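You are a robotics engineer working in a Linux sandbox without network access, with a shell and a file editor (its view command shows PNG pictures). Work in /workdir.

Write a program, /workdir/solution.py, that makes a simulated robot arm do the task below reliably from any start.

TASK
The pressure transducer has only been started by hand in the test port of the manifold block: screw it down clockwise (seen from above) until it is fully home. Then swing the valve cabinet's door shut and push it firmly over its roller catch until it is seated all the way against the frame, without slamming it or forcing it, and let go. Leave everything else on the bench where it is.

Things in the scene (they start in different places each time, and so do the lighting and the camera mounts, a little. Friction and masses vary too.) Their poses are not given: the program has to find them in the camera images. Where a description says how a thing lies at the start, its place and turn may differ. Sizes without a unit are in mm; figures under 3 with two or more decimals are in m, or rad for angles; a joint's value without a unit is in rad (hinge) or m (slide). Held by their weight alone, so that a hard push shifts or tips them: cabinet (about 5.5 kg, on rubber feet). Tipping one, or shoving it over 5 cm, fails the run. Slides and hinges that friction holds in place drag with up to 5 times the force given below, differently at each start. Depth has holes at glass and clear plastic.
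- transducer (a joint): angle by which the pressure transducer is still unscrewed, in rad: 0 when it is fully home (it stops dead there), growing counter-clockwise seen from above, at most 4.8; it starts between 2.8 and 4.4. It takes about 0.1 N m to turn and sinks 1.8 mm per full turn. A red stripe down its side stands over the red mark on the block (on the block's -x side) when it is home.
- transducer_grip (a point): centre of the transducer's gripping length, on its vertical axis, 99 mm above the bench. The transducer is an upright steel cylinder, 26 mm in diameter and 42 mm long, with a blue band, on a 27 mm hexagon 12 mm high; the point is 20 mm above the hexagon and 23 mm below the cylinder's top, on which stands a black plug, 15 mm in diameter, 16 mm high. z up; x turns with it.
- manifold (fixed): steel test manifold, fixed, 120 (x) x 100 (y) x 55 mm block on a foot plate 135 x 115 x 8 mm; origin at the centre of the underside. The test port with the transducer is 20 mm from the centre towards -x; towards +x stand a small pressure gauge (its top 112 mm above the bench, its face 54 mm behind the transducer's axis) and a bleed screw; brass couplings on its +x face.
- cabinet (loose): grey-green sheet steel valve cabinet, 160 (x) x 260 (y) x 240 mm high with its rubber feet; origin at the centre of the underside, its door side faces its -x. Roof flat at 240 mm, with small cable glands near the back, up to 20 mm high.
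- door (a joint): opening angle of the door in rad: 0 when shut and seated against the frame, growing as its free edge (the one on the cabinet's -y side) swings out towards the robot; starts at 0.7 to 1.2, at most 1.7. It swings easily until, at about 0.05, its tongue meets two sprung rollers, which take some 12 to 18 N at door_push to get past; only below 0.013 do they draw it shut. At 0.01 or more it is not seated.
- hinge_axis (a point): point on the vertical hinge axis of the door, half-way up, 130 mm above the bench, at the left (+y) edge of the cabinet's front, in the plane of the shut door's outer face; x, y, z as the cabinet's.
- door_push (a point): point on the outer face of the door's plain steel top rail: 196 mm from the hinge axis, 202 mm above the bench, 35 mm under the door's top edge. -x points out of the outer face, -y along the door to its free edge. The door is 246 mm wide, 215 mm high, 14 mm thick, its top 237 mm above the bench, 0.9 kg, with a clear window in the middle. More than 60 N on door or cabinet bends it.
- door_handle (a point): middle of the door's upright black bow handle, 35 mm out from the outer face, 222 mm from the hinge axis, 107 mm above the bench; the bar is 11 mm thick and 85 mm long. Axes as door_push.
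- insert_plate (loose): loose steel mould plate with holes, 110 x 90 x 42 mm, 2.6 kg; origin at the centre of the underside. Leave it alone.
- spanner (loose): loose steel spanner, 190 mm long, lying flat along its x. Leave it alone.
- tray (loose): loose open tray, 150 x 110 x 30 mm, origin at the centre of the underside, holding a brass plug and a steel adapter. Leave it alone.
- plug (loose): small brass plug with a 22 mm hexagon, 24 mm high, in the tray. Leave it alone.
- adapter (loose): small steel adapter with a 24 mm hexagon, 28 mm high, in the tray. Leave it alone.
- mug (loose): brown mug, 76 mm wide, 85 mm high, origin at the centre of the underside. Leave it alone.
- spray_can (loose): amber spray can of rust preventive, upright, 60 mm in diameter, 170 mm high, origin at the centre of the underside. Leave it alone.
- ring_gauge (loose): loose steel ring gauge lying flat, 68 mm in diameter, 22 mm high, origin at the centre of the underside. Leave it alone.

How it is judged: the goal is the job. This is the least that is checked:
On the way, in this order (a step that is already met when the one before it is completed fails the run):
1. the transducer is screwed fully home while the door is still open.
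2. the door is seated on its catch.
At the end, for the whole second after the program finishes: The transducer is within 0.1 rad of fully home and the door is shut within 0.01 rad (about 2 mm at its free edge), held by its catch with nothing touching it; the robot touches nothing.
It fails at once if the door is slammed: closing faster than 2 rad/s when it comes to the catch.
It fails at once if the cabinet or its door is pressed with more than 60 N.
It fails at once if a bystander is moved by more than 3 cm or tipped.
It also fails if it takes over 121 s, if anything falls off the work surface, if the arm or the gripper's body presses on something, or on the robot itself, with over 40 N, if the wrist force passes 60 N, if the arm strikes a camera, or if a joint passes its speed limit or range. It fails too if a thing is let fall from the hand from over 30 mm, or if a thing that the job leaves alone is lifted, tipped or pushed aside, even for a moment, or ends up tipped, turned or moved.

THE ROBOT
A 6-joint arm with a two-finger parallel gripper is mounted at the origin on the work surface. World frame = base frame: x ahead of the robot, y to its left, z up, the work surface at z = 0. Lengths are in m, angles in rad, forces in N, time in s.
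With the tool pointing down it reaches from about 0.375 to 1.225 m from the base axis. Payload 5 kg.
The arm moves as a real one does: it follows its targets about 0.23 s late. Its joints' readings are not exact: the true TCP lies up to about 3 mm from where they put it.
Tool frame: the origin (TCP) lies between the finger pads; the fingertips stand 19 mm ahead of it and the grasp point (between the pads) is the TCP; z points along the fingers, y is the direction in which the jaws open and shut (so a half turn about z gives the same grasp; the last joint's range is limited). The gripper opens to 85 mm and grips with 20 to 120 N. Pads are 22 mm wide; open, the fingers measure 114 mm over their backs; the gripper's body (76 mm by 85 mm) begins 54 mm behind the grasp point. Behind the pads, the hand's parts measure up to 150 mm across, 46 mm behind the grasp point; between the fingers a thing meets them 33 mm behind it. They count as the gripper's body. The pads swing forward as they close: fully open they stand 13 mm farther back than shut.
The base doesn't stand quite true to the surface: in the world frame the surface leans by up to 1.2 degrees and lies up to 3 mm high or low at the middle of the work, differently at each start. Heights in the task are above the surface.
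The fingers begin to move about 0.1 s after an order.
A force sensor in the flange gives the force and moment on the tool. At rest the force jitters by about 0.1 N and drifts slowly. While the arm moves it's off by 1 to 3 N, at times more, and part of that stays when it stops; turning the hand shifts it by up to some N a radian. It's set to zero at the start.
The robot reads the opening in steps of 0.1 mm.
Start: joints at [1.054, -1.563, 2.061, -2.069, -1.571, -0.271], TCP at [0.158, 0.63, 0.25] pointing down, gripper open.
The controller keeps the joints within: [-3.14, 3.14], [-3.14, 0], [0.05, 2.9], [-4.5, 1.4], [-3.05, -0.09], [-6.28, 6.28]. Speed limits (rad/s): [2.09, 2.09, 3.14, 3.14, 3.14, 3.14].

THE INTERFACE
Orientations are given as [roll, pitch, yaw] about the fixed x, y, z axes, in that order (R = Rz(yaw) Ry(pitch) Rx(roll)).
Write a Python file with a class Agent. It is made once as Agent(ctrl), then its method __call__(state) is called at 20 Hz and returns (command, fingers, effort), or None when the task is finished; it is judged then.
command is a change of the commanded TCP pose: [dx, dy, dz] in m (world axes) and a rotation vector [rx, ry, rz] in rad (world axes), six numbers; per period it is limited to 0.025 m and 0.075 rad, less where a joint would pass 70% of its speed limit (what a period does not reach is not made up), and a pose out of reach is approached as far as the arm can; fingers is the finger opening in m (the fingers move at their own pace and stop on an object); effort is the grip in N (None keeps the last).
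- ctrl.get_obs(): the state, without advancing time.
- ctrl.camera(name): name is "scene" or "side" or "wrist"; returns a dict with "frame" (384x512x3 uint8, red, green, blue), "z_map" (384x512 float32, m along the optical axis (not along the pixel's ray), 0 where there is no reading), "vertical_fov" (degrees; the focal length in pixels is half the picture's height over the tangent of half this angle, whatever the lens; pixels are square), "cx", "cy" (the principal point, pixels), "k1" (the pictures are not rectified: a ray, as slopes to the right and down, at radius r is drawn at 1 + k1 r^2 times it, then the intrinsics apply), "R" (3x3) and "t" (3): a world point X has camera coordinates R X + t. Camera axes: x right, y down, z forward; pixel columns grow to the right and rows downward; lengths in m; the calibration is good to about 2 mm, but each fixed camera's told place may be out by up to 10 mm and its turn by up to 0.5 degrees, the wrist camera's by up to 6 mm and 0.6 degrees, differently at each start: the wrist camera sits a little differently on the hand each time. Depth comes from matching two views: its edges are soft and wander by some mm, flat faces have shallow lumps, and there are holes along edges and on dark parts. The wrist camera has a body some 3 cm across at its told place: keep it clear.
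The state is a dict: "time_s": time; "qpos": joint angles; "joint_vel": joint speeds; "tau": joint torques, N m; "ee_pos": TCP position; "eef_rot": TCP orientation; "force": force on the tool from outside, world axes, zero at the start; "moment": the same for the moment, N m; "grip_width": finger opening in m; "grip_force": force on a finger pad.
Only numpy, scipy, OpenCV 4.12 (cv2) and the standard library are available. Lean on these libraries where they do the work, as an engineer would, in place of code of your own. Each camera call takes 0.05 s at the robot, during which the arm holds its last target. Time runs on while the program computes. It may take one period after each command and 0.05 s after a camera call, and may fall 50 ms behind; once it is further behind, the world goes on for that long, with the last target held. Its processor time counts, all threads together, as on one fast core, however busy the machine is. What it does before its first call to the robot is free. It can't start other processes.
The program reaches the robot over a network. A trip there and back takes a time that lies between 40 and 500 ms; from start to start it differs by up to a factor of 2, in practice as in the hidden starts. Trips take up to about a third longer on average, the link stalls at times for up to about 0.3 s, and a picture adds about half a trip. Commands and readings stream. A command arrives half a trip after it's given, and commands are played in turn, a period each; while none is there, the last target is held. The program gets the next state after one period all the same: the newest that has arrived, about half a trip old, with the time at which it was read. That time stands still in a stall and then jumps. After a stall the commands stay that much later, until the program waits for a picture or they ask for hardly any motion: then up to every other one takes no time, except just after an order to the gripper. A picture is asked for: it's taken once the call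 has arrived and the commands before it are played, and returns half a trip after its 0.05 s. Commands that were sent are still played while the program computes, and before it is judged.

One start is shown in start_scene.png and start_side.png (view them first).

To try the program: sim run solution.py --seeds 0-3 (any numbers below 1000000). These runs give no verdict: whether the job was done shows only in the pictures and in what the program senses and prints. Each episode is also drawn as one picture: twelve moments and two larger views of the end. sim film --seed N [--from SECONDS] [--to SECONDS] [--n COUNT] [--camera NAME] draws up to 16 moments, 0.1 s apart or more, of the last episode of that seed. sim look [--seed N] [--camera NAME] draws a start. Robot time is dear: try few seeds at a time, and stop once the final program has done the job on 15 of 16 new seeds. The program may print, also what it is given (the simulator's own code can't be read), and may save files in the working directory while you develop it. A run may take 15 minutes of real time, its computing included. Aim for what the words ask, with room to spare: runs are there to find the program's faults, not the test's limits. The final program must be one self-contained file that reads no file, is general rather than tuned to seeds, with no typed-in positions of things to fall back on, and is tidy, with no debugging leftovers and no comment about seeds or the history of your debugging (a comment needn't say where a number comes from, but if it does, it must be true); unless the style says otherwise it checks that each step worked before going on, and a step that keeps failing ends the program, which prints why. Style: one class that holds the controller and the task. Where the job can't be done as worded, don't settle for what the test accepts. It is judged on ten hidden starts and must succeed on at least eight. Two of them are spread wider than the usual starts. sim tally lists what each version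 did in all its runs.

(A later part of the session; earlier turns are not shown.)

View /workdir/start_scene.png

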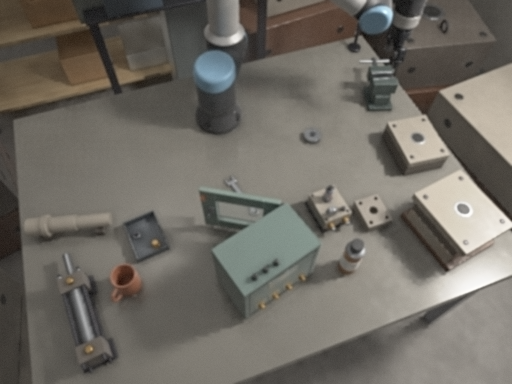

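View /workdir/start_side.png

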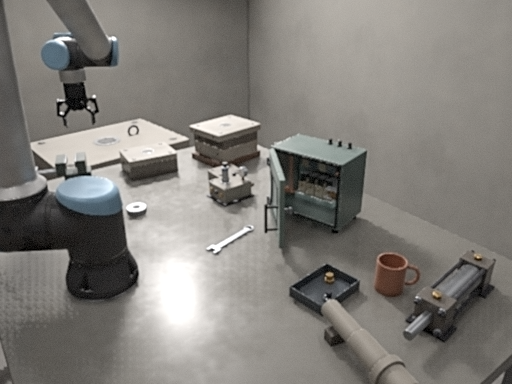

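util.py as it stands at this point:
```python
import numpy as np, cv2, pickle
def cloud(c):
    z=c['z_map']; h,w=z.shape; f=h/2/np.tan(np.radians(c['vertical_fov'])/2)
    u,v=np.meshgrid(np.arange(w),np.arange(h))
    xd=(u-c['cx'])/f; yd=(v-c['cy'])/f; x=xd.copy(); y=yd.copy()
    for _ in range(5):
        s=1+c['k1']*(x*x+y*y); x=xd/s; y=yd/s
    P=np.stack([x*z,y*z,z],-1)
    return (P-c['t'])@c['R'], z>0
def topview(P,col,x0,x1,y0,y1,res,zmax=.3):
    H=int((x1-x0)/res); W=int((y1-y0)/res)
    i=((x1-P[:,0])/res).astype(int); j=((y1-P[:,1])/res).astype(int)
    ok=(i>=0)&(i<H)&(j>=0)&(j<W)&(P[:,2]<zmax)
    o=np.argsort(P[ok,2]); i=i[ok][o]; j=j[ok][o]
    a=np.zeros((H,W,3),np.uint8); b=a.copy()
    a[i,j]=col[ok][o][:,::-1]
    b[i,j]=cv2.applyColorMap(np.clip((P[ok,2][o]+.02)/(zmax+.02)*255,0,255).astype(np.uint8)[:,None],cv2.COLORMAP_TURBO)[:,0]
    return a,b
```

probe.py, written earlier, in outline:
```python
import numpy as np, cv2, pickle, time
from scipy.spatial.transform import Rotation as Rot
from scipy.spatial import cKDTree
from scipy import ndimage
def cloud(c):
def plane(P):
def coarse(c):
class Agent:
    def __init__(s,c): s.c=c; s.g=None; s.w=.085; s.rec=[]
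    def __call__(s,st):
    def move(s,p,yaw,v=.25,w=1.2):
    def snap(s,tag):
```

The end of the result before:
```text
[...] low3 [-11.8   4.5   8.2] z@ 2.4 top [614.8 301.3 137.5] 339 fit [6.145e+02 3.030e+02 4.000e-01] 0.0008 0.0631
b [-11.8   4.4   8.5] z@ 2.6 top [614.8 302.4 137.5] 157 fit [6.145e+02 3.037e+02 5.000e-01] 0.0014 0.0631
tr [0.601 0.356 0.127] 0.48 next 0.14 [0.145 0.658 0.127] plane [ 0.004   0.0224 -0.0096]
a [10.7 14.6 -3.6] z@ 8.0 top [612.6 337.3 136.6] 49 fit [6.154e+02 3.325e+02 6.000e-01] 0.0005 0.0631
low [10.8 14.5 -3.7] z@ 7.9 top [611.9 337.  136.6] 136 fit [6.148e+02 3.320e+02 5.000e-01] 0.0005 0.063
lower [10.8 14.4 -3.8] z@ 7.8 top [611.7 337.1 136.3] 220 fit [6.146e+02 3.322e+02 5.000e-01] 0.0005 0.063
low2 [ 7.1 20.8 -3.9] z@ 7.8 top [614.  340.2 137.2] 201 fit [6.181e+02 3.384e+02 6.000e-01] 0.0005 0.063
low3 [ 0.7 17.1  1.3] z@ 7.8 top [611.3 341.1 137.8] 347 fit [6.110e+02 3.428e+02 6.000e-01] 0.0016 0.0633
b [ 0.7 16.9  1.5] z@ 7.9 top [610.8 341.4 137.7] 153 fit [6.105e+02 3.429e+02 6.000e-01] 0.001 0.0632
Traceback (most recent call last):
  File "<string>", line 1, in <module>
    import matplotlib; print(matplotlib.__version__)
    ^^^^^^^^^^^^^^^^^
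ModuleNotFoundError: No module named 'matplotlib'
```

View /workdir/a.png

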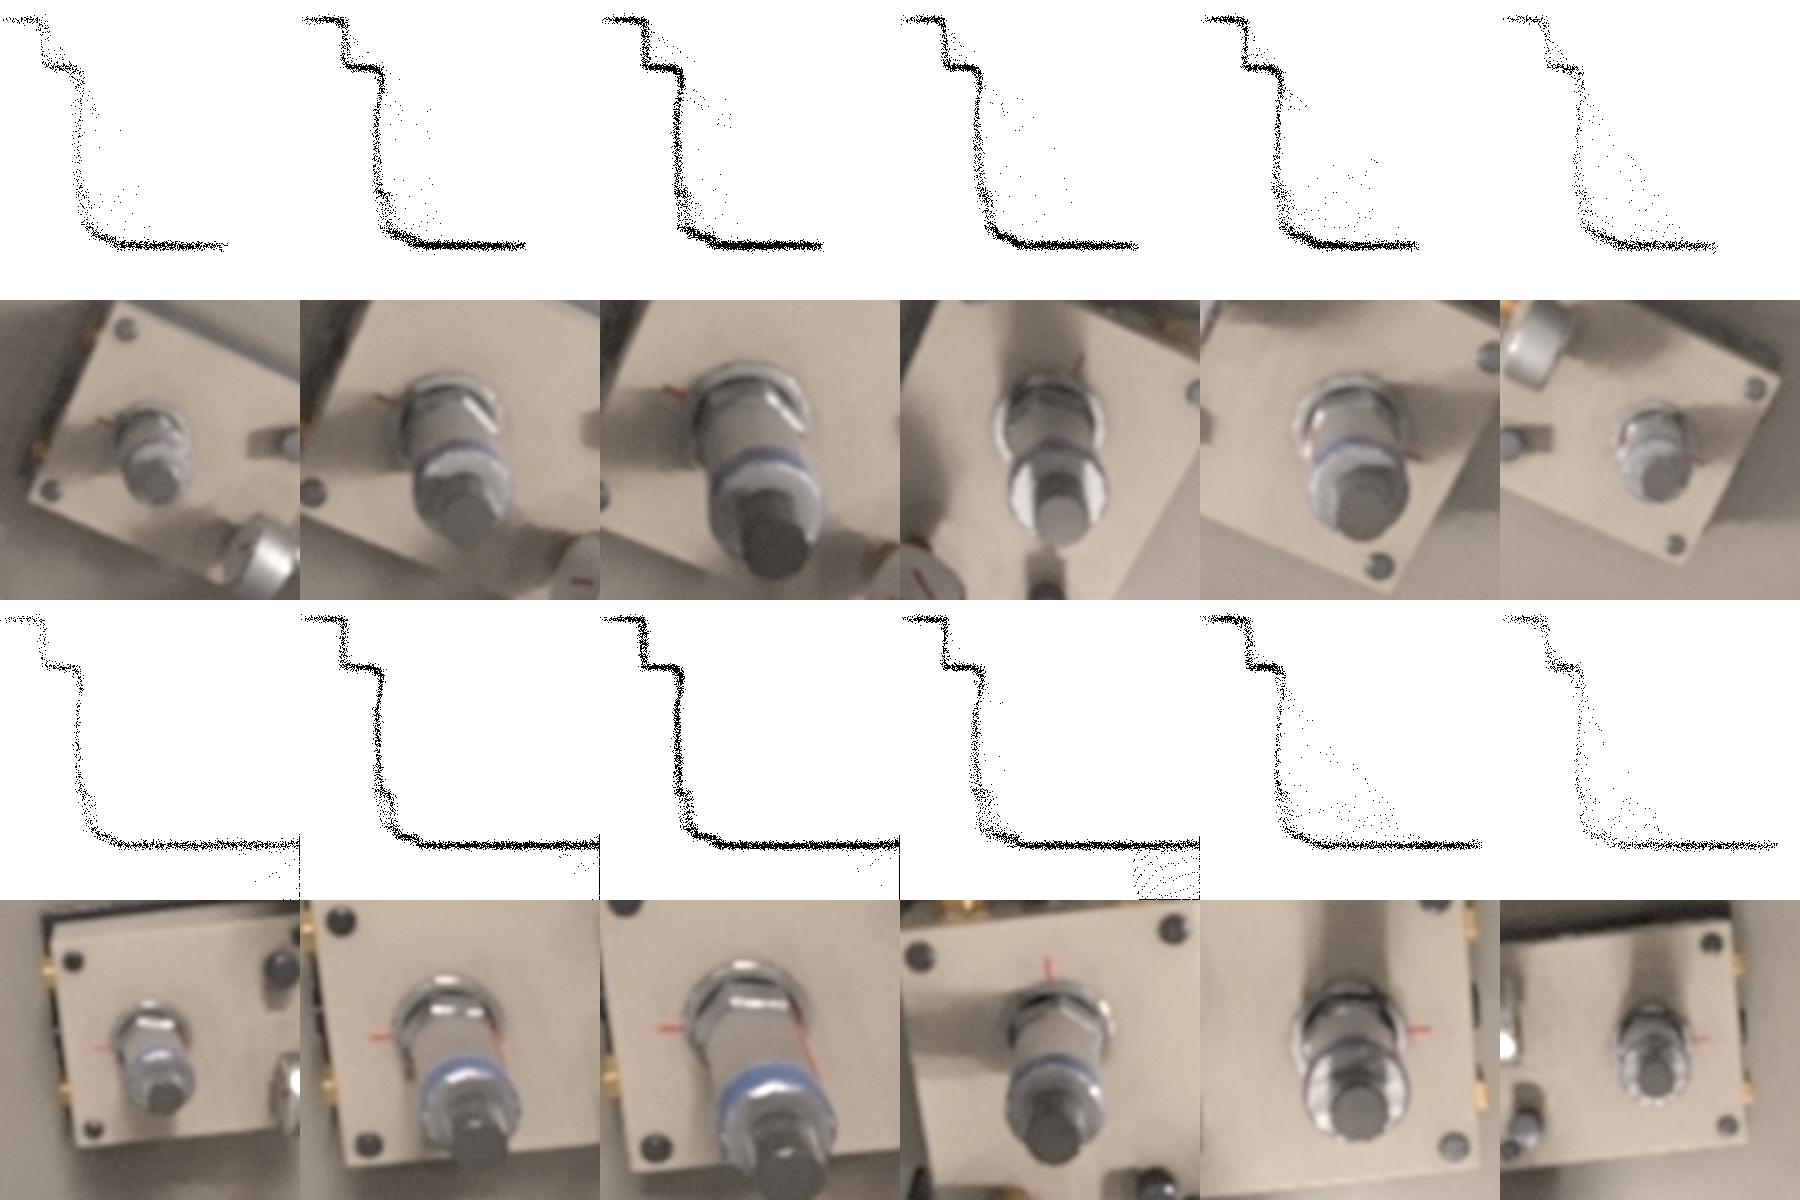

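```bash
cd /workdir; cat > an2.py <<'E'
from util import *
import probe
from scipy.spatial.transform import Rotation as Rot
ims=[]
for f in ('probe_0.61_0.30','probe_0.60_0.36'):
    r=pickle.load(open(f'data/{f}.pkl','rb')); row=[]
    for tag,st,c in (r[0],r[7]):
        P,ok=cloud(c); col=c['frame'][ok]; P=P[ok]; pl=probe.plane(P)
        n=np.r_[-pl[:2],1];n/=np.linalg.norm(n); B=Rot.align_vectors([n],[[0,0,1]])[0]
        Q=B.inv().apply(P-[0,0,pl[2]])
        m=(abs(Q[:,2]-.239)<(.01 if tag=='scene' else .005))&(Q[:,0]>.2)&(abs(Q[:,1])<.5); T=Q[m]
        res=.004;g=np.zeros((300,300),np.uint8); ij=((T[:,:2]-[0,-.6])/res).astype(int); g[ij[:,0],ij[:,1]]=1
        g=cv2.morphologyEx(g,cv2.MORPH_CLOSE,np.ones((3,3)));g=cv2.morphologyEx(g,cv2.MORPH_OPEN,cv2.getStructuringElement(cv2.MORPH_ELLIPSE,(11,11)))
        R=T[g[ij[:,0],ij[:,1]]>0]
        (cx,cy),(w,h),a=cv2.minAreaRect(R[:,:2].astype(np.float32)); a=np.radians(a)
        if w>h: a+=np.pi/2;w,h=h,w
        a=(a+np.pi/2)%np.pi-np.pi/2
        print(tag,cx,cy,w,h,a,np.median(R[:,2]))
        L=Rot.from_euler('z',-a).apply(Q-[cx,cy,0]); m=L[:,2]>.09
        A,Bv=topview(L[m],col[m],-.37,.13,-.2,.2,.0005 if 0 else .001,.26); 
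        Bv=cv2.dilate(Bv,np.ones((2,2)))
        for x in (-.08,.08): cv2.line(Bv,(0,int((.13-x)*1000)),(400,int((.13-x)*1000)),(255,255,255))
        for y in (-.13,.13): cv2.line(Bv,(int((.2-y)*1000),0),(int((.2-y)*1000),500),(255,255,255))
        row.append(cv2.resize(Bv,None,fx=1.6,fy=1.6,interpolation=0))
        if tag!='scene':
            m=L[:,2]>.225
            A,Bv=topview(L[m],col[m],-.15,-.05,.08,.16,.0005,.26); Bv=cv2.dilate(Bv,np.ones((2,2)));Bv=cv2.resize(Bv,(640,800),interpolation=0)
            for k in range(10): cv2.line(Bv,(0,k*80),(640,k*80),(90,90,90)); cv2.line(Bv,(k*80,0),(k*80,800),(90,90,90))
            row.append(Bv)
    ims.append(np.hstack(row))
    for tag,st,c in (r[1],r[8]):
        P,ok=cloud(c); P=P[ok]; L=Rot.from_euler('xyz',st['eef_rot']).inv().apply(P-st['ee_pos']); L=L[(np.linalg.norm(L,axis=1)<.12)&(L[:,2]<.04)]
        for z in np.arange(.02,-.08,-.01):
            S=L[abs(L[:,2]-z)<.005]
            if len(S)>20: print(tag,round(z,2),(np.percentile(S[:,0],[1,99])*1000).round(),(np.percentile(S[:,1],[1,99])*1000).round())
cv2.imwrite('a.png',np.vstack(ims))
E
python3 an2.py
```

View /workdir/a.png

```text
scene 0.6809078454971313 -0.17284169793128967 0.16694453358650208 0.26419782638549805 0.15527480840874297 0.24017083590650337
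cab 0.6845018267631531 -0.17702026665210724 0.16650059819221497 0.2621517479419708 0.12707829076190635 0.240010945572743
a 0.02 [-76.  -3.] [-71.  75.]
a 0.01 [-51.   4.] [-107.   68.]
a 0.0 [-38.   8.] [-70.  80.]
a -0.01 [-29.   8.] [-67.  66.]
a -0.02 [-22.   9.] [-64.  71.]
a -0.03 [-29.   9.] [-76.  72.]
a -0.04 [-26.  11.] [-76.  74.]
a -0.05 [-14.  11.] [-75.  69.]
a -0.06 [-11.  15.] [-74.  65.]
a -0.07 [ 4. 16.] [-73.  32.]
cab2 0.02 [-100.    7.] [-58.  56.]
cab2 0.01 [-57.   9.] [-27.  51.]
cab2 0.0 [-39.   9.] [-19.  48.]
cab2 -0.01 [-33.   9.] [-22.  50.]
cab2 -0.02 [-30.  10.] [-44.  47.]
cab2 -0.03 [-22.  11.] [-40.  40.]
cab2 -0.04 [-14.  11.] [-43.  37.]
cab2 -0.05 [-13.  15.] [-51.  45.]
cab2 -0.06 [-8. 15.] [-58.  51.]
cab2 -0.07 [ 2. 16.] [-63.  51.]
scene 0.6625197529792786 -0.2734144330024719 0.16487841308116913 0.2590219974517822 -0.3987950574339152 0.24108740096098394
cab 0.6762775182723999 -0.28120696544647217 0.1661667823791504 0.2632535398006439 -0.3948237516163893 0.24016741945784342
a 0.02 [-79.  -5.] [-68.  85.]
a 0.01 [-55.   2.] [-65.  75.]
a 0.0 [-34.   6.] [-55.  64.]
a -0.01 [-25.   6.] [-57.  67.]
a -0.02 [-21.   7.] [-57.  61.]
a -0.03 [-31.   7.] [-74.  77.]
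a -0.04 [-23.   9.] [-72.  72.]
a -0.05 [-16.  12.] [-71.  72.]
a -0.06 [-13.  13.] [-70.  66.]
a -0.07 [ 4. 14.] [-69.  35.]
cab2 0.02 [-78.   5.] [-39.  68.]
cab2 0.01 [-54.   7.] [-31.  58.]
cab2 0.0 [-38.   7.] [-15.  46.]
cab2 -0.01 [-40.   7.] [-33.  62.]
cab2 -0.02 [-28.   8.] [-34.  58.]
cab2 -0.03 [-24.   9.] [-34.  45.]
cab2 -0.04 [-16.   9.] [-40.  42.]
cab2 -0.05 [-15.  13.] [-48.  50.]
cab2 -0.06 [-9. 13.] [-55.  55.]
cab2 -0.07 [ 3. 15.] [-59.  53.]
```

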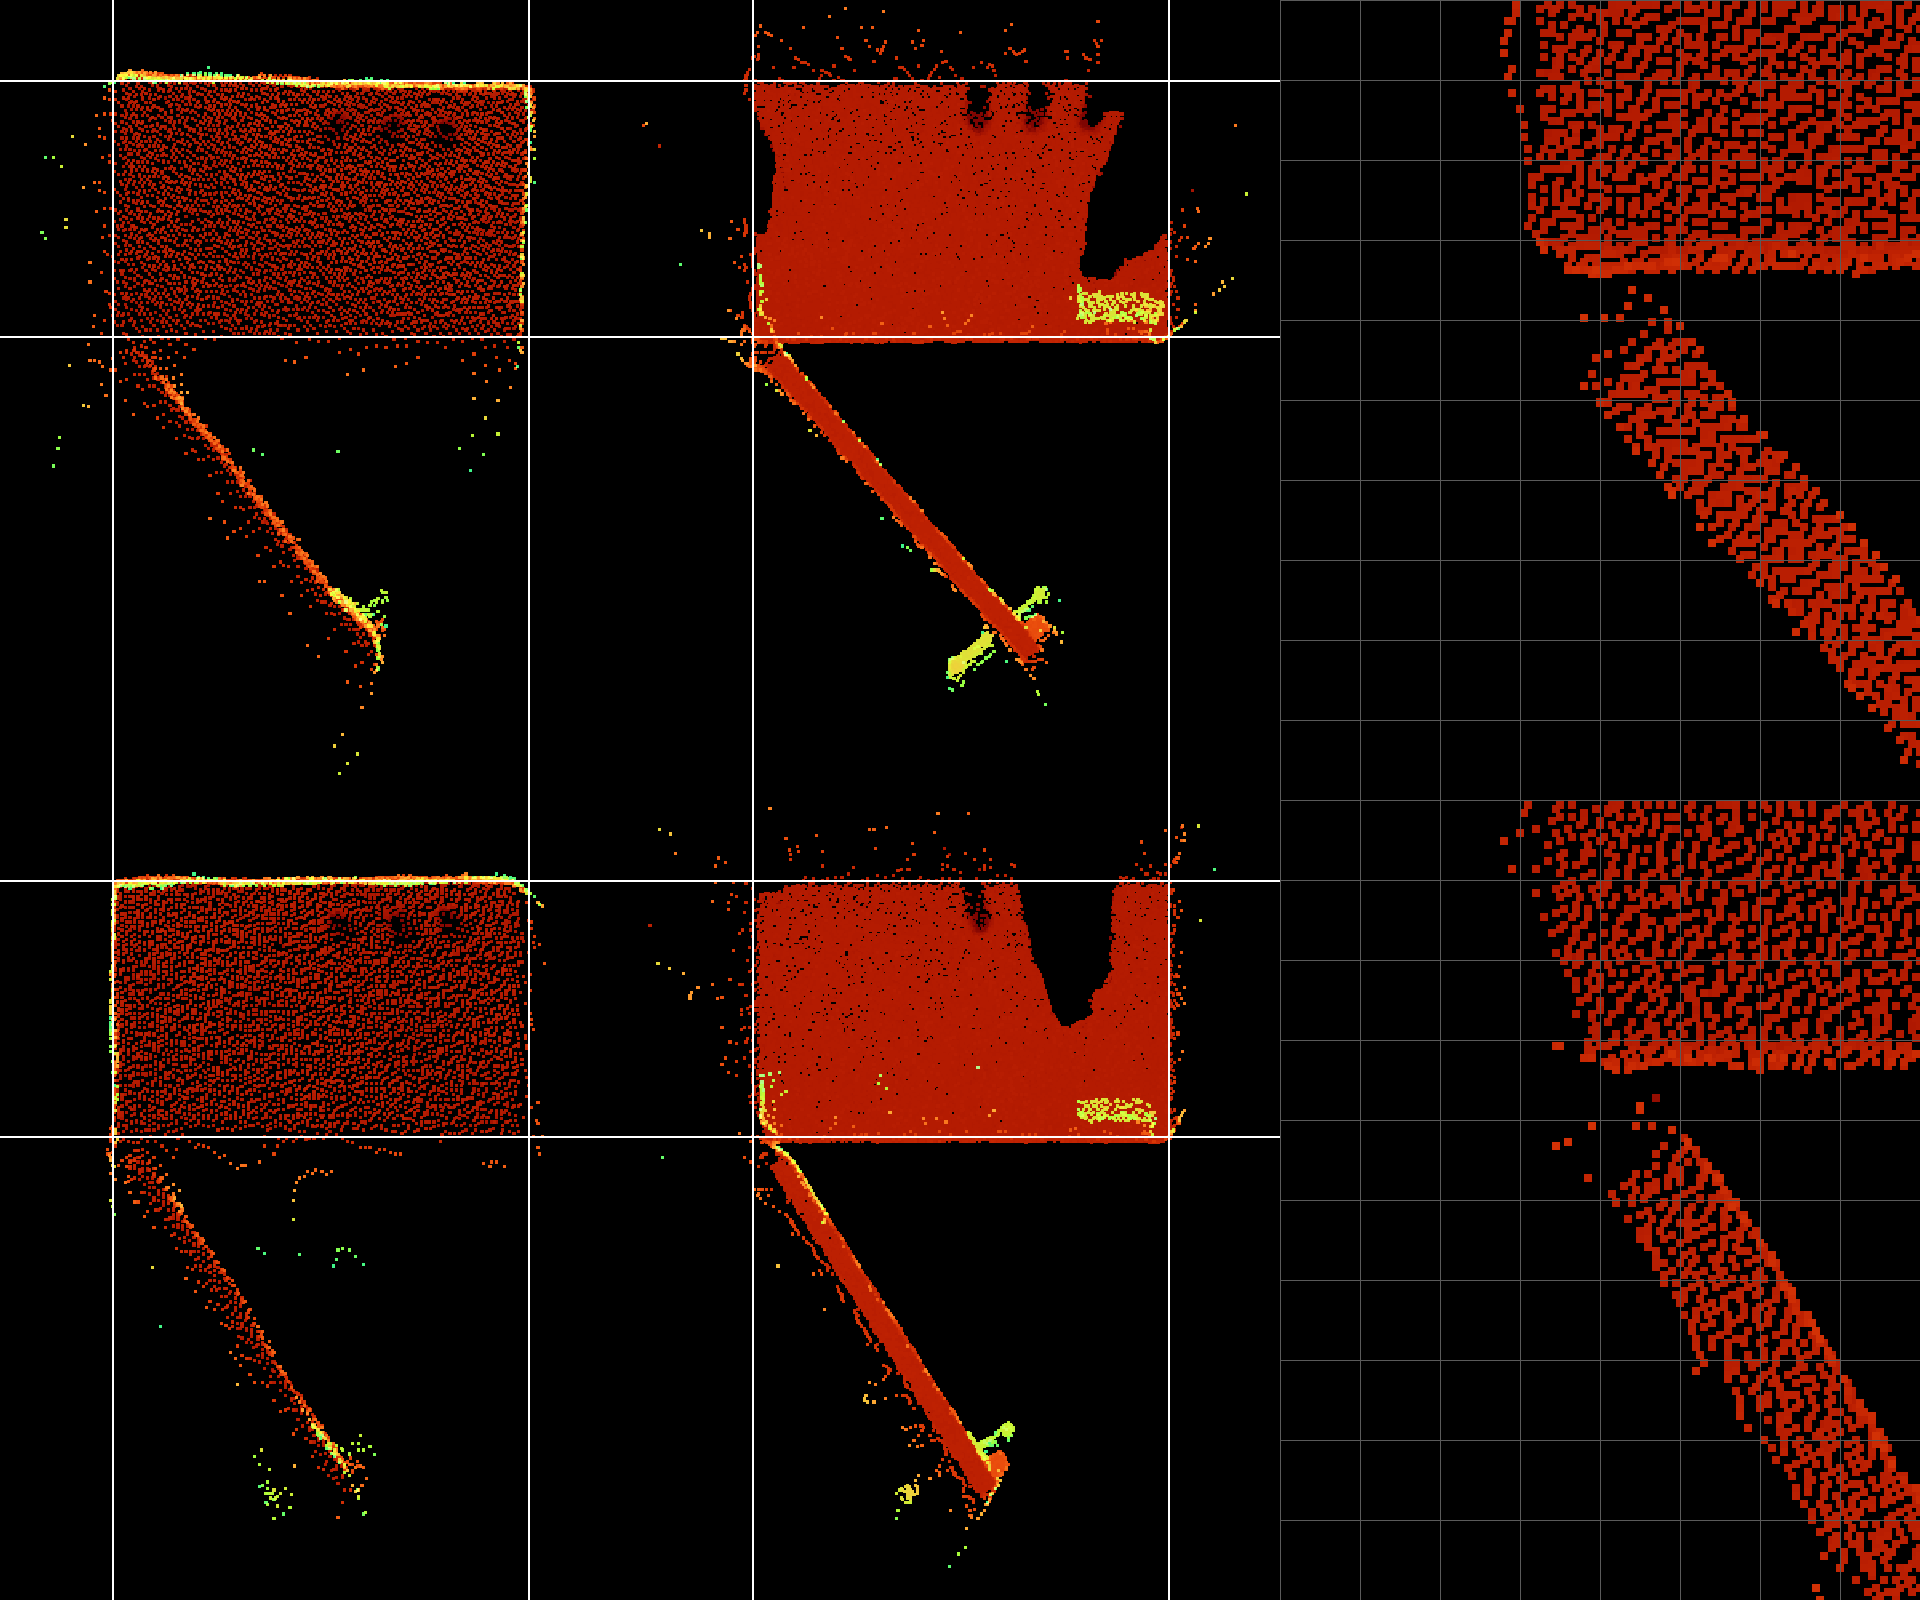

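```bash
cd /workdir; cat > solution.py <<'E'
"""Screw the pressure transducer home, then shut the valve cabinet's door.

Planning is done in the bench frame: the world frame, tilted and lifted so that the bench is
z = 0. The hand's pose is its TCP, a yaw (the direction of tool x, the camera's side) and a lean
(the fingertips swung away from the camera's side). Steps are generators that yield one command
per period and raise RuntimeError when they cannot go on.
"""
import cv2
import numpy as np
from scipy.optimize import least_squares
from scipy.spatial import cKDTree
from scipy.spatial.transform import Rotation
from scipy.stats import siegelslopes

PERIOD = 0.05
UP = np.array([0.0, 0.0, 1.0])
TRAVEL_Z = 0.29             # TCP height at which the hand clears everything on the bench

# Hand.
OPEN, AJAR, SHUT = 0.085, 0.048, 0.0
FINGERTIP = np.array([-0.011, 0.0, 0.019])      # edge of the shut fingertips that pushes the door
# Parts that sweep round when the hand turns: tool x, tool y, radius, underside above the TCP.
HAND_PARTS = ((0.08, -0.02, 0.026, 0.1), (0.0, 0.052, 0.023, 0.02), (0.0, -0.052, 0.023, 0.02))

# Transducer.
BLOCK_TOP = 0.063
BODY_RADIUS, BODY_TOP = 0.013, 0.122
PLUG_RADIUS, PLUG_TOP = 0.0075, 0.138
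HOVER_Z, GRIP_Z = 0.175, 0.114
SINK_PER_RAD = 0.0018 / (2 * np.pi)
GRIP_FORCE = 80.0
HOME_TORQUE = 0.9           # well above the 0.5 N m with which the thread can drag
SIDE_FORCE_LIMIT = 30.0

# Cabinet, in its own frame.
ROOF_Z, HALF_DEPTH, HALF_WIDTH = 0.24, 0.08, 0.13
HINGE = np.array([-0.097, 0.123, 0.0])
DOOR_THICKNESS = 0.014
PUSH_RADIUS, PUSH_Z, PUSH_LEAN = 0.196, 0.202, 0.25
PUSH_FORCE_LIMIT = 25.0


class Agent:
    def __init__(self, ctrl):
        self.ctrl = ctrl
        self.state = None
        self.bench_rot, self.bench_origin = Rotation.identity(), np.zeros(3)
        self.mount_rot, self.mount_shift = Rotation.identity(), np.zeros(3)
        self.pos, self.yaw, self.lean = None, 0.0, 0.0
        self.sent_pos, self.sent_rot = None, None
        self.fingers = OPEN
        self.force_zero, self.moment_zero = np.zeros(3), np.zeros(3)
        self.script = self.run()

    def __call__(self, state):
        self.state = state
        return next(self.script, None)

    # ------------------------------------------------------------------ the task

    def run(self):
        self.sent_pos, self.sent_rot = self.tool_pose()
        self.pos, self.yaw = self.sent_pos.copy(), self.state["eef_rot"][2]
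        try:
            scene = self.cloud(self.ctrl.camera("scene"))
            self.set_bench(*self.fit_bench(scene))
            scene = self.to_bench(scene)
            cabinet = self.find_cabinet(scene)
            axis = self.find_transducer(scene)
            yield from self.screw_transducer(axis, scene)
            yield from self.shut_door(cabinet)
            print("Done: the transducer is home and the door is seated.")
        except RuntimeError as reason:
            print(f"Stopped: {reason}")
            self.fingers = max(self.fingers, AJAR)
            yield from self.hold(1.0)
            yield from self.rise()
        yield from self.hold(0.5)

    def screw_transducer(self, axis, scene):
        rough = axis
        axis, views = yield from self.calibrate_over(rough)
        obstacles = np.vstack([scene + axis - rough, *views])
        reach = np.linalg.norm(obstacles[:, :2] - axis[:2], axis=1)
        obstacles = obstacles[(reach > 0.035) & (reach < 0.2)
                              & (obstacles[:, 2] > 0.125) & (obstacles[:, 2] < 0.265)]
        start, stroke = self.plan_stroke(axis, obstacles)

        self.fingers = AJAR
        yield from self.move(axis + TRAVEL_Z * UP, start)
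        yield from self.move(axis + HOVER_Z * UP)
        axis = self.fit_transducer((yield from self.look()), axis)
        yield from self.move(axis + HOVER_Z * UP)
        turned = 0.0
        for _ in range(int(5.0 / stroke) + 3):
            yield from self.move(axis + GRIP_Z * UP, start, speed=0.08)
            yield from self.grip()
            home = yield from self.turn(stroke)
            turned += start - self.yaw
            yield from self.release()
            if home:
                break
        else:
            raise RuntimeError(f"the transducer met no stop in {turned:.1f} rad of turning")
        yield from self.move(axis + HOVER_Z * UP)
        yield from self.rise()
        yield from self.move(yaw=np.pi)
        yield from self.move(axis + HOVER_Z * UP)
        yield from self.look()
        yield from self.rise()

    def calibrate_over(self, axis):
        """View the transducer twice, half a turn apart, so that the wrist camera's mounting error
        cancels. Sets the bench frame and the mounting correction; returns the axis and the clouds."""
        yield from self.rise()
        shots = []
        for yaw in (self.yaw, self.yaw + np.pi):
            yield from self.move(axis + TRAVEL_Z * UP, yaw)
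            yield from self.settle()
            points = self.cloud(self.ctrl.camera("wrist"))
            rot, origin = self.fit_bench(points)
            guess = rot.inv().apply(self.to_world(axis + BODY_TOP * UP) - origin)
            foot = self.fit_transducer(rot.inv().apply(points - origin), guess)
            shots.append((rot.apply(UP), rot.apply(foot + BODY_TOP * UP) + origin, points, self.tool_pose()))
        normal = np.mean([shot[0] for shot in shots], axis=0)
        top = np.mean([shot[1] for shot in shots], axis=0)
        self.set_bench(Rotation.align_vectors(normal, UP)[0], top - BODY_TOP * normal)

        seen_normal, seen_top, _, (pos, rot) = shots[-1]
        to_tool = rot.inv()
        self.mount_rot = Rotation.align_vectors(to_tool.apply(normal), to_tool.apply(seen_normal))[0]
        self.mount_shift = to_tool.apply(top - pos) - self.mount_rot.apply(to_tool.apply(seen_top - pos))
        return self.to_bench(top) * [1, 1, 0], [self.corrected(shot[2], shot[3]) for shot in shots]

    def plan_stroke(self, axis, obstacles):
        """Choose the yaw at which strokes begin, and their length, to keep the hand clear."""
        step = np.pi / 24
        yaws = self.yaw + step * np.arange(-24, 24)
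        room = np.array([self.clearance(axis + GRIP_Z * UP, yaw, obstacles) for yaw in yaws])
        for steps, wanted in ((18, 0.02), (12, 0.012), (7, 0.0)):
            worst = np.min([np.roll(room, k) for k in range(steps + 1)], axis=0)
            score = np.minimum(worst, 0.04) - 0.001 * abs(yaws - self.yaw) - (yaws > 5.5)
            best = np.argmax(score)
            if worst[best] > wanted:
                return yaws[best], steps * step
        raise RuntimeError("there is no room for the hand round the transducer")

    @staticmethod
    def clearance(pos, yaw, obstacles):
        """Least distance from the upright hand's outer parts to the obstacle points."""
        local = Rotation.from_euler("z", -yaw).apply(obstacles - pos) * [1, -1, 1]
        gaps = [np.hypot(np.maximum(np.hypot(local[:, 0] - x, local[:, 1] - y) - radius, 0),
                         np.maximum(underside - local[:, 2], 0))
                for x, y, radius, underside in HAND_PARTS]
        return np.min(gaps, initial=1.0)

    def grip(self):
        yield from self.settle()
        yield from self.tare()
        self.fingers = SHUT
        for _ in range(int(4.0 / PERIOD)):
            yield self.command()
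            if self.state["grip_force"] > 0.7 * GRIP_FORCE:
                break
        yield from self.hold(0.3)
        if abs(self.state["grip_width"] - 2 * BODY_RADIUS) > 0.004:
            raise RuntimeError(f"the fingers closed to {self.state['grip_width']:.3f} m, not on the transducer")

    def release(self):
        self.fingers = AJAR
        for _ in range(int(4.0 / PERIOD)):
            yield self.command()
            if self.state["grip_width"] > AJAR - 0.01:
                return
        raise RuntimeError("the fingers did not open")

    def turn(self, stroke):
        """Turn clockwise by up to `stroke`; True if the transducer stopped dead."""
        end, rate = self.yaw - stroke, 0.0
        while not (self.yaw <= end and self.arrived()):
            if self.torque() > HOME_TORQUE:
                yield from self.hold(1.0)
                return True
            if np.linalg.norm(self.force()) > SIDE_FORCE_LIMIT:
                return False
            rate = min(rate + 0.08, 0.7)
            yaw = max(self.yaw - rate * PERIOD, end)
            self.pos = self.pos - SINK_PER_RAD * (self.yaw - yaw) * UP
            self.yaw = yaw
            yield self.command()
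        return False

    def shut_door(self, cabinet):
        yield from self.move_over(cabinet, -0.03, 0.47)
        points = yield from self.look()
        cabinet = self.fit_cabinet(points, cabinet)
        angle = self.find_door(points, cabinet)

        self.fingers = SHUT
        angle += 0.16
        pos, yaw = self.push_pose(cabinet, angle)
        yield from self.move(pos + 0.08 * UP, yaw, PUSH_LEAN)
        yield from self.move(pos, speed=0.1)
        for a in self.ramp(abs(angle - 0.1) / 0.35):
            self.pos, self.yaw = self.push_pose(cabinet, angle + a * (0.1 - angle))
            yield self.command()
        yield from self.settle()
        yield from self.tare()
        angle = 0.1
        inward = cabinet[1].apply([1, 0, 0])
        while angle > -0.025 and -self.force() @ inward < PUSH_FORCE_LIMIT:
            angle -= 0.003 / PUSH_RADIUS * PERIOD
            self.pos = self.push_pose(cabinet, angle)[0]
            yield self.command()
        yield from self.hold(1.0)
        yield from self.move(self.pos - 0.03 * inward, speed=0.04)
        self.fingers = OPEN
        yield from self.rise()
        yield from self.move_over(cabinet, 0.04, 0.38)
        points = yield from self.look()

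    def move_over(self, cabinet, x, height):
        centre, rot = cabinet
        yaw = rot.as_rotvec()[2] + np.pi
        yield from self.move(centre + rot.apply([x, -0.02, height]), yaw, 0.0)

    def push_pose(self, cabinet, angle):
        """TCP and yaw at which the fingertips touch the door's top rail at this opening angle."""
        centre, rot = cabinet
        contact = HINGE + [-PUSH_RADIUS * np.sin(angle), -PUSH_RADIUS * np.cos(angle), PUSH_Z]
        yaw = rot.as_rotvec()[2] + np.pi - angle
        return centre + rot.apply(contact) - self.hand_rot(yaw, PUSH_LEAN).apply(FINGERTIP), yaw

    # ------------------------------------------------------------------ perception

    def look(self):
        """Come to rest and return the wrist camera's points in the bench frame."""
        yield from self.settle()
        return self.corrected(self.cloud(self.ctrl.camera("wrist")), self.tool_pose())

    def corrected(self, points, tool_pose):
        pos, rot = tool_pose
        in_tool = self.mount_rot.apply(rot.inv().apply(points - pos)) + self.mount_shift
        return self.to_bench(rot.apply(in_tool) + pos)

    @staticmethod
    def cloud(picture):
        """World points of a depth picture, without those smeared across depth edges."""
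        depth = picture["z_map"]
        kernel = np.ones((3, 3), np.uint8)
        spread = cv2.dilate(depth, kernel) - cv2.erode(np.where(depth > 0, depth, np.float32(99)), kernel)
        rows, cols = np.nonzero((depth > 0) & (spread < 0.05 * depth))
        focal = depth.shape[0] / 2 / np.tan(np.radians(picture["vertical_fov"]) / 2)
        intrinsics = np.array([[focal, 0, picture["cx"]], [0, focal, picture["cy"]], [0, 0, 1]])
        pixels = np.column_stack([cols, rows]).astype(float)[:, None]
        slopes = cv2.undistortPoints(pixels, intrinsics, np.array([picture["k1"], 0, 0, 0]))[:, 0]
        rays = np.column_stack([slopes, np.ones(len(slopes))])
        return (rays * depth[rows, cols, None] - picture["t"]) @ picture["R"]

    @staticmethod
    def fit_bench(points):
        """Rotation and origin of the bench frame, from world points."""
        near = points[(abs(points[:, 2]) < 0.04) & (np.hypot(points[:, 0], points[:, 1]) < 1.1)][::5]
        if len(near) < 500:
            raise RuntimeError("the bench is not in view")
        design = np.column_stack([near[:, :2], np.ones(len(near))])
        keep = np.ones(len(near), bool)
        for tolerance in (0.015, 0.008, 0.005, 0.003, 0.003):
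            plane = np.linalg.lstsq(design[keep], near[keep, 2], rcond=None)[0]
            keep = abs(design @ plane - near[:, 2]) < tolerance
        return Rotation.align_vectors([-plane[0], -plane[1], 1], UP)[0], plane[2] * UP

    @staticmethod
    def find_transducer(points):
        """Rough foot of the transducer's axis: a slim peak with the block's top all round it."""
        reach = np.hypot(points[:, 0], points[:, 1])
        points = points[(reach > 0.3) & (reach < 1.2) & (points[:, 2] > -0.02) & (points[:, 2] < 0.3)]
        peaks = points[(points[:, 2] > 0.105) & (points[:, 2] < 0.15)]
        peaks = peaks[np.unique(np.round(peaks[:, :2] / 0.006), axis=0, return_index=True)[1]]
        best_score, best = 0.2, None
        for peak, near in zip(peaks, cKDTree(points[:, :2]).query_ball_point(peaks[:, :2], 0.04)):
            near = points[near]
            distance = np.linalg.norm(near[:, :2] - peak[:2], axis=1)
            core, ring = near[distance < 0.014], near[distance > 0.02, 2]
            if BODY_TOP - 0.003 < core[:, 2].max() < PLUG_TOP + 0.015:
                score = np.sum(abs(ring - BLOCK_TOP) < 0.01) / (len(ring) + 10)
                if score > best_score:
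                    best_score, best = score, core[core[:, 2] > 0.1].mean(axis=0)
        if best is None:
            raise RuntimeError("the transducer was not found")
        return best * [1, 1, 0]

    @staticmethod
    def fit_transducer(points, guess):
        """Foot of the transducer's axis, from fitting its body and plug to close-up points."""
        points = points[(points[:, 2] > 0.085) & (points[:, 2] < PLUG_TOP + 0.01)]
        top = points[(np.linalg.norm(points[:, :2] - guess[:2], axis=1) < 0.04) & (points[:, 2] > BODY_TOP - 0.003)]
        if len(top) < 40:
            raise RuntimeError("the wrist camera does not see the transducer")
        centre = np.median(top[:, :2], axis=0)
        points = points[np.linalg.norm(points[:, :2] - centre, axis=1) < 0.022]

        def distances(x):
            radial = np.linalg.norm(points[:, :2] - x[:2], axis=1)
            parts = []
            for radius, height in ((BODY_RADIUS, BODY_TOP), (PLUG_RADIUS, PLUG_TOP)):
                outside = np.array([radial - radius, points[:, 2] - x[2] - height])
                parts.append(np.hypot(*np.maximum(outside, 0)) + np.minimum(outside.max(axis=0), 0))
            return np.min(parts, axis=0)

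        fit = least_squares(distances, [*centre, 0.0], loss="soft_l1", f_scale=0.0007, x_scale=0.001)
        if np.median(abs(fit.fun)) > 0.0015:
            raise RuntimeError("what the wrist camera sees is not the transducer")
        return fit.x * [1, 1, 0]

    @staticmethod
    def find_cabinet(points):
        """Rough centre and rotation of the cabinet: a flat patch of the roof's height and size."""
        cell, size = 0.005, 500
        flat = points[(abs(points[:, 2] - ROOF_Z) < 0.012) & (abs(points[:, :2]).max(axis=1) < 1.2)]
        grid = np.zeros((size, size), np.uint8)
        cols, rows = (flat[:, :2] / cell + size / 2).astype(int).T
        grid[rows, cols] = 1
        grid = cv2.morphologyEx(grid, cv2.MORPH_CLOSE, np.ones((3, 3), np.uint8))
        grid = cv2.morphologyEx(grid, cv2.MORPH_OPEN, cv2.getStructuringElement(cv2.MORPH_ELLIPSE, (9, 9)))
        for outline in cv2.findContours(grid, cv2.RETR_EXTERNAL, cv2.CHAIN_APPROX_SIMPLE)[0]:
            middle, sides, degrees = cv2.minAreaRect(outline)
            if np.allclose(np.sort(sides) * cell, [2 * HALF_DEPTH, 2 * HALF_WIDTH], atol=0.035):
                centre = np.append((np.array(middle) + 0.5 - size / 2) * cell, 0.0)
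                yaw = np.radians(degrees + 90 * (sides[0] > sides[1]))
                bearing = np.arctan2(centre[1], centre[0])      # the door faces the robot
                yaw = bearing + (yaw - bearing + np.pi / 2) % np.pi - np.pi / 2
                return centre, Rotation.from_euler("z", yaw)
        raise RuntimeError("the cabinet was not found")

    @staticmethod
    def top_points(points, cabinet):
        """Points on the roof and on the door's top edge, in the cabinet's frame."""
        centre, rot = cabinet
        local = rot.inv().apply(points[abs(points[:, 2] - ROOF_Z) < 0.015] - centre)
        roof = local[(abs(local[:, 0]) < HALF_DEPTH) & (abs(local[:, 1]) < HALF_WIDTH), 2]
        if len(roof) < 1000:
            raise RuntimeError("the wrist camera does not see the cabinet's roof")
        return local[abs(local[:, 2] - np.median(roof) + 0.0015) < 0.0045]

    @staticmethod
    def fit_edge(outward, along, expected, span):
        """Slope and offset of the line outward(along) that bounds the points near `expected`."""
        near = abs(outward - expected) < 0.025
        outward, along = outward[near], along[near]
        rim = []
        for low in np.arange(*span, 0.006):
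            strip = outward[(along >= low) & (along < low + 0.006)]
            if len(strip) > 5:
                rim.append((strip.max(), low + 0.003))
        if len(rim) < 5:
            raise RuntimeError("an edge of the cabinet is not in view")
        return siegelslopes(*np.transpose(rim))

    def fit_cabinet(self, points, cabinet):
        """Refine the cabinet's pose from its roof's front and side edges, while the door is open."""
        for _ in range(2):
            centre, rot = cabinet
            x, y, _ = self.top_points(points, cabinet).T
            slope, front = self.fit_edge(-x, y, HALF_DEPTH, (-0.11, 0.05))
            left = self.fit_edge(y, x + 0.04, HALF_WIDTH, (-0.025, 0.025))[1]
            right = self.fit_edge(-y, x + 0.04, HALF_WIDTH, (-0.025, 0.025))[1]
            cabinet = (centre + rot.apply([HALF_DEPTH - front, (left - right) / 2, 0]),
                       rot * Rotation.from_euler("z", np.arctan(slope)))
        return cabinet

    def find_door(self, points, cabinet):
        """Opening angle of the open door, from its top edge."""
        x, y, _ = (self.top_points(points, cabinet) - HINGE).T
        radius = np.hypot(x, y)
        on_door = (x < -0.005) & (radius > 0.07) & (radius < 0.24)
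        if on_door.sum() < 30:
            raise RuntimeError("the open door was not found")
        return np.median(np.arctan2(-x, -y)[on_door] + DOOR_THICKNESS / 2 / radius[on_door])

    # ------------------------------------------------------------------ frames and sensing

    def set_bench(self, rot, origin):
        world = self.to_world(self.pos)
        normal = rot.apply(UP)
        self.bench_rot, self.bench_origin = rot, (origin @ normal) * normal
        self.pos = self.to_bench(world)

    def to_bench(self, points):
        return self.bench_rot.inv().apply(points - self.bench_origin)

    def to_world(self, points):
        return self.bench_rot.apply(points) + self.bench_origin

    @staticmethod
    def hand_rot(yaw, lean):
        return Rotation.from_euler("xyz", [np.pi, lean, yaw])

    def tool_pose(self):
        return np.array(self.state["ee_pos"]), Rotation.from_euler("xyz", self.state["eef_rot"])

    def force(self):
        return self.bench_rot.inv().apply(self.state["force"] - self.force_zero)

    def torque(self):
        return self.bench_rot.inv().apply(self.state["moment"] - self.moment_zero)[2]

    def tare(self):
        readings = []
        for _ in range(4):
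            readings.append([self.state["force"], self.state["moment"]])
            yield self.command()
        self.force_zero, self.moment_zero = np.mean(readings, axis=0)

    # ------------------------------------------------------------------ motion

    def command(self):
        """The command that brings the arm's target to the planned pose."""
        pos, rot = self.to_world(self.pos), self.bench_rot * self.hand_rot(self.yaw, self.lean)
        change = np.concatenate([pos - self.sent_pos, (rot * self.sent_rot.inv()).as_rotvec()])
        self.sent_pos, self.sent_rot = pos, rot
        return change, self.fingers, GRIP_FORCE

    @staticmethod
    def ramp(seconds):
        """Smooth progress from 0 to 1, one value a period, never faster than 1 / seconds."""
        ease = int(np.clip(seconds, 0.2, 0.5) / PERIOD)
        pace = np.convolve(np.ones(int(seconds / PERIOD) + 1), np.hanning(ease + 2)[1:-1])
        return np.cumsum(pace) / pace.sum()

    def move(self, pos=None, yaw=None, lean=None, speed=0.3):
        start = np.array([*self.pos, self.yaw, self.lean])
        goal = np.array([*(self.pos if pos is None else pos),
                         self.yaw if yaw is None else yaw, self.lean if lean is None else lean])
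        way = goal - start
        for share in self.ramp(max(np.linalg.norm(way[:3]) / speed, np.linalg.norm(way[3:]) / 1.2)):
            now = start + share * way
            self.pos, self.yaw, self.lean = now[:3], now[3], now[4]
            yield self.command()

    def rise(self):
        yield from self.move(np.append(self.pos[:2], max(self.pos[2], TRAVEL_Z)), speed=0.2)

    def hold(self, seconds):
        for _ in range(round(seconds / PERIOD)):
            yield self.command()

    def arrived(self):
        pos, rot = self.tool_pose()
        return (np.linalg.norm(pos - self.sent_pos) < 0.001 and (rot * self.sent_rot.inv()).magnitude() < 0.005
                and np.max(np.abs(self.state["joint_vel"])) < 0.015)

    def settle(self):
        for _ in range(int(4.0 / PERIOD)):
            yield self.command()
            if self.arrived():
                return
        raise RuntimeError("the arm did not reach its target")
E
cat > devtail.py <<'E'

import pickle, time, sys
_Base = Agent
class _Ctl:
    def __init__(s,c,a): s.c=c; s.a=a
    def get_obs(s): return s.c.get_obs()
    def camera(s,n):
        p=s.c.camera(n); a=s.a
        a.pics.append(dict(name=n,pic=p,state=a.state,bench=(a.bench_rot,a.bench_origin),mount=(a.mount_rot,a.mount_shift))); return p
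class Agent(_Base):
    def __init__(s,c):
        s.pics=[]; s.log=[]; s.notes=[]
        super().__init__(_Ctl(c,s))
        for n in ('plan_stroke','fit_transducer','find_transducer','find_cabinet','fit_cabinet','find_door','door_ajar','stripe_offset','find_mark'):
            if hasattr(s,n): setattr(s,n,s._wrap(n,getattr(s,n)))
    def _wrap(s,n,f):
        def g(*a,**k):
            r=f(*a,**k); s.notes.append((n,r,len(s.pics)-1))
            sh=lambda v: v.as_rotvec().round(4) if isinstance(v,Rotation) else (v if v is None else np.round(v,4))
            print(f"{s.state['time_s']:.1f}",n,[sh(v) for v in r] if isinstance(r,tuple) else sh(r)); return r
        return g
    def __call__(s,st):
        r=super().__call__(st)
        g=s.script; names=[]
        while g is not None and hasattr(g,'gi_code'): names.append(g.gi_code.co_name); g=g.gi_yieldfrom
        s.log.append(dict(st,ph='/'.join(names[1:]),cpos=s.pos.copy(),mpos=s.to_bench(st['ee_pos']),yaw=s.yaw,F=s.force(),T=s.torque()))
        if r is None:
            a=[x[1] for x in s.notes if x[0]=='find_cabinet']
            name=f"data/run_{a[0][0][0]:.3f}_{a[0][0][1]:.3f}.pkl" if a else f'data/run_{time.time()}.pkl'
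            pickle.dump(dict(pics=s.pics,log=s.log,notes=s.notes),open(name,'wb')); print(name)
        return r
E
cat > t0.py <<'E'
import pickle,time,numpy as np
from solution import *
for s in range(6):
    d=pickle.load(open(f'data/s{s}.pkl','rb')); t=time.time(); a=Agent(None); a.pos=np.zeros(3)
    P=a.cloud(d['scene']); a.set_bench(*a.fit_bench(P)); P=a.to_bench(P); c=a.find_cabinet(P); ax=a.find_transducer(P)
    r=np.linalg.norm(P[:,:2]-ax[:2],axis=1); O=P[(r>.035)&(r<.2)&(P[:,2]>.125)&(P[:,2]<.265)]; a.yaw=1.325+np.pi
    print(c[0].round(3),c[1].as_rotvec()[2].round(3),ax.round(3),a.plan_stroke(ax,O),time.time()-t)
    print([int(1000*a.clearance(ax+GRIP_Z*UP,y,O)) for y in np.arange(0,6.28,.4)])
for f in ('probe_0.61_0.30','probe_0.60_0.36'):
    r=pickle.load(open(f'data/{f}.pkl','rb')); a=Agent(None); a.pos=np.zeros(3)
    P=a.cloud(r[0][2]); a.set_bench(*a.fit_bench(P)); c=a.find_cabinet(a.to_bench(P))
    P=a.cloud(r[7][2]); a.set_bench(*a.fit_bench(P)); P=a.to_bench(P); c=a.fit_cabinet(P,c); print(c[0],c[1].as_rotvec(),a.find_door(P,c))
print(a.hand_rot(0,.25).apply(UP))
E
python3 t0.py
```

```text
[ 0.717 -0.089  0.   ] -0.245 [0.572 0.292 0.   ] (np.float64(4.466592653589793), 2.356194490192345) 0.16649937629699707
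[129, 117, 105, 113, 127, 136, 124, 122, 130, 118, 111, 116, 121, 108, 113, 122]
[ 0.681 -0.172  0.   ] 0.142 [0.613 0.296 0.   ] (np.float64(4.466592653589793), 2.356194490192345) 0.13128662109375
[95, 84, 73, 72, 80, 98, 111, 105, 100, 82, 72, 72, 83, 75, 68, 79]
[ 0.664 -0.273  0.   ] -0.388 [0.608 0.348 0.   ] (np.float64(4.466592653589793), 2.356194490192345) 0.1352994441986084
[72, 71, 65, 68, 87, 87, 72, 67, 72, 72, 82, 80, 69, 77, 71, 67]
[ 0.632 -0.227  0.   ] 0.095 [0.497 0.176 0.   ] (np.float64(4.466592653589793), 2.356194490192345) 0.14171481132507324
[93, 105, 127, 109, 99, 99, 110, 128, 149, 145, 124, 107, 98, 100, 112, 96]
[ 0.692 -0.183  0.   ] -0.298 [0.396 0.246 0.   ] (np.float64(4.466592653589793), 2.356194490192345) 0.12971854209899902
[1000, 1000, 1000, 1000, 1000, 1000, 1000, 1000, 1000, 1000, 1000, 1000, 1000, 1000, 1000, 1000]
[ 0.722 -0.145  0.   ] 0.237 [0.537 0.074 0.   ] (np.float64(3.1575957145940463), 2.356194490192345) 0.15060091018676758
[42, 35, 43, 60, 78, 90, 77, 57, 41, 36, 45, 35, 22, 19, 37, 54]
[ 0.68215664 -0.17814745  0.        ] [0.        0.        0.1291513] 0.8479986656225115
[ 0.67345958 -0.28181086  0.        ] [ 0.          0.         -0.39793215] 0.9854060879134612
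[-2.47403959e-01 -1.22464680e-16 -9.68912422e-01]
```

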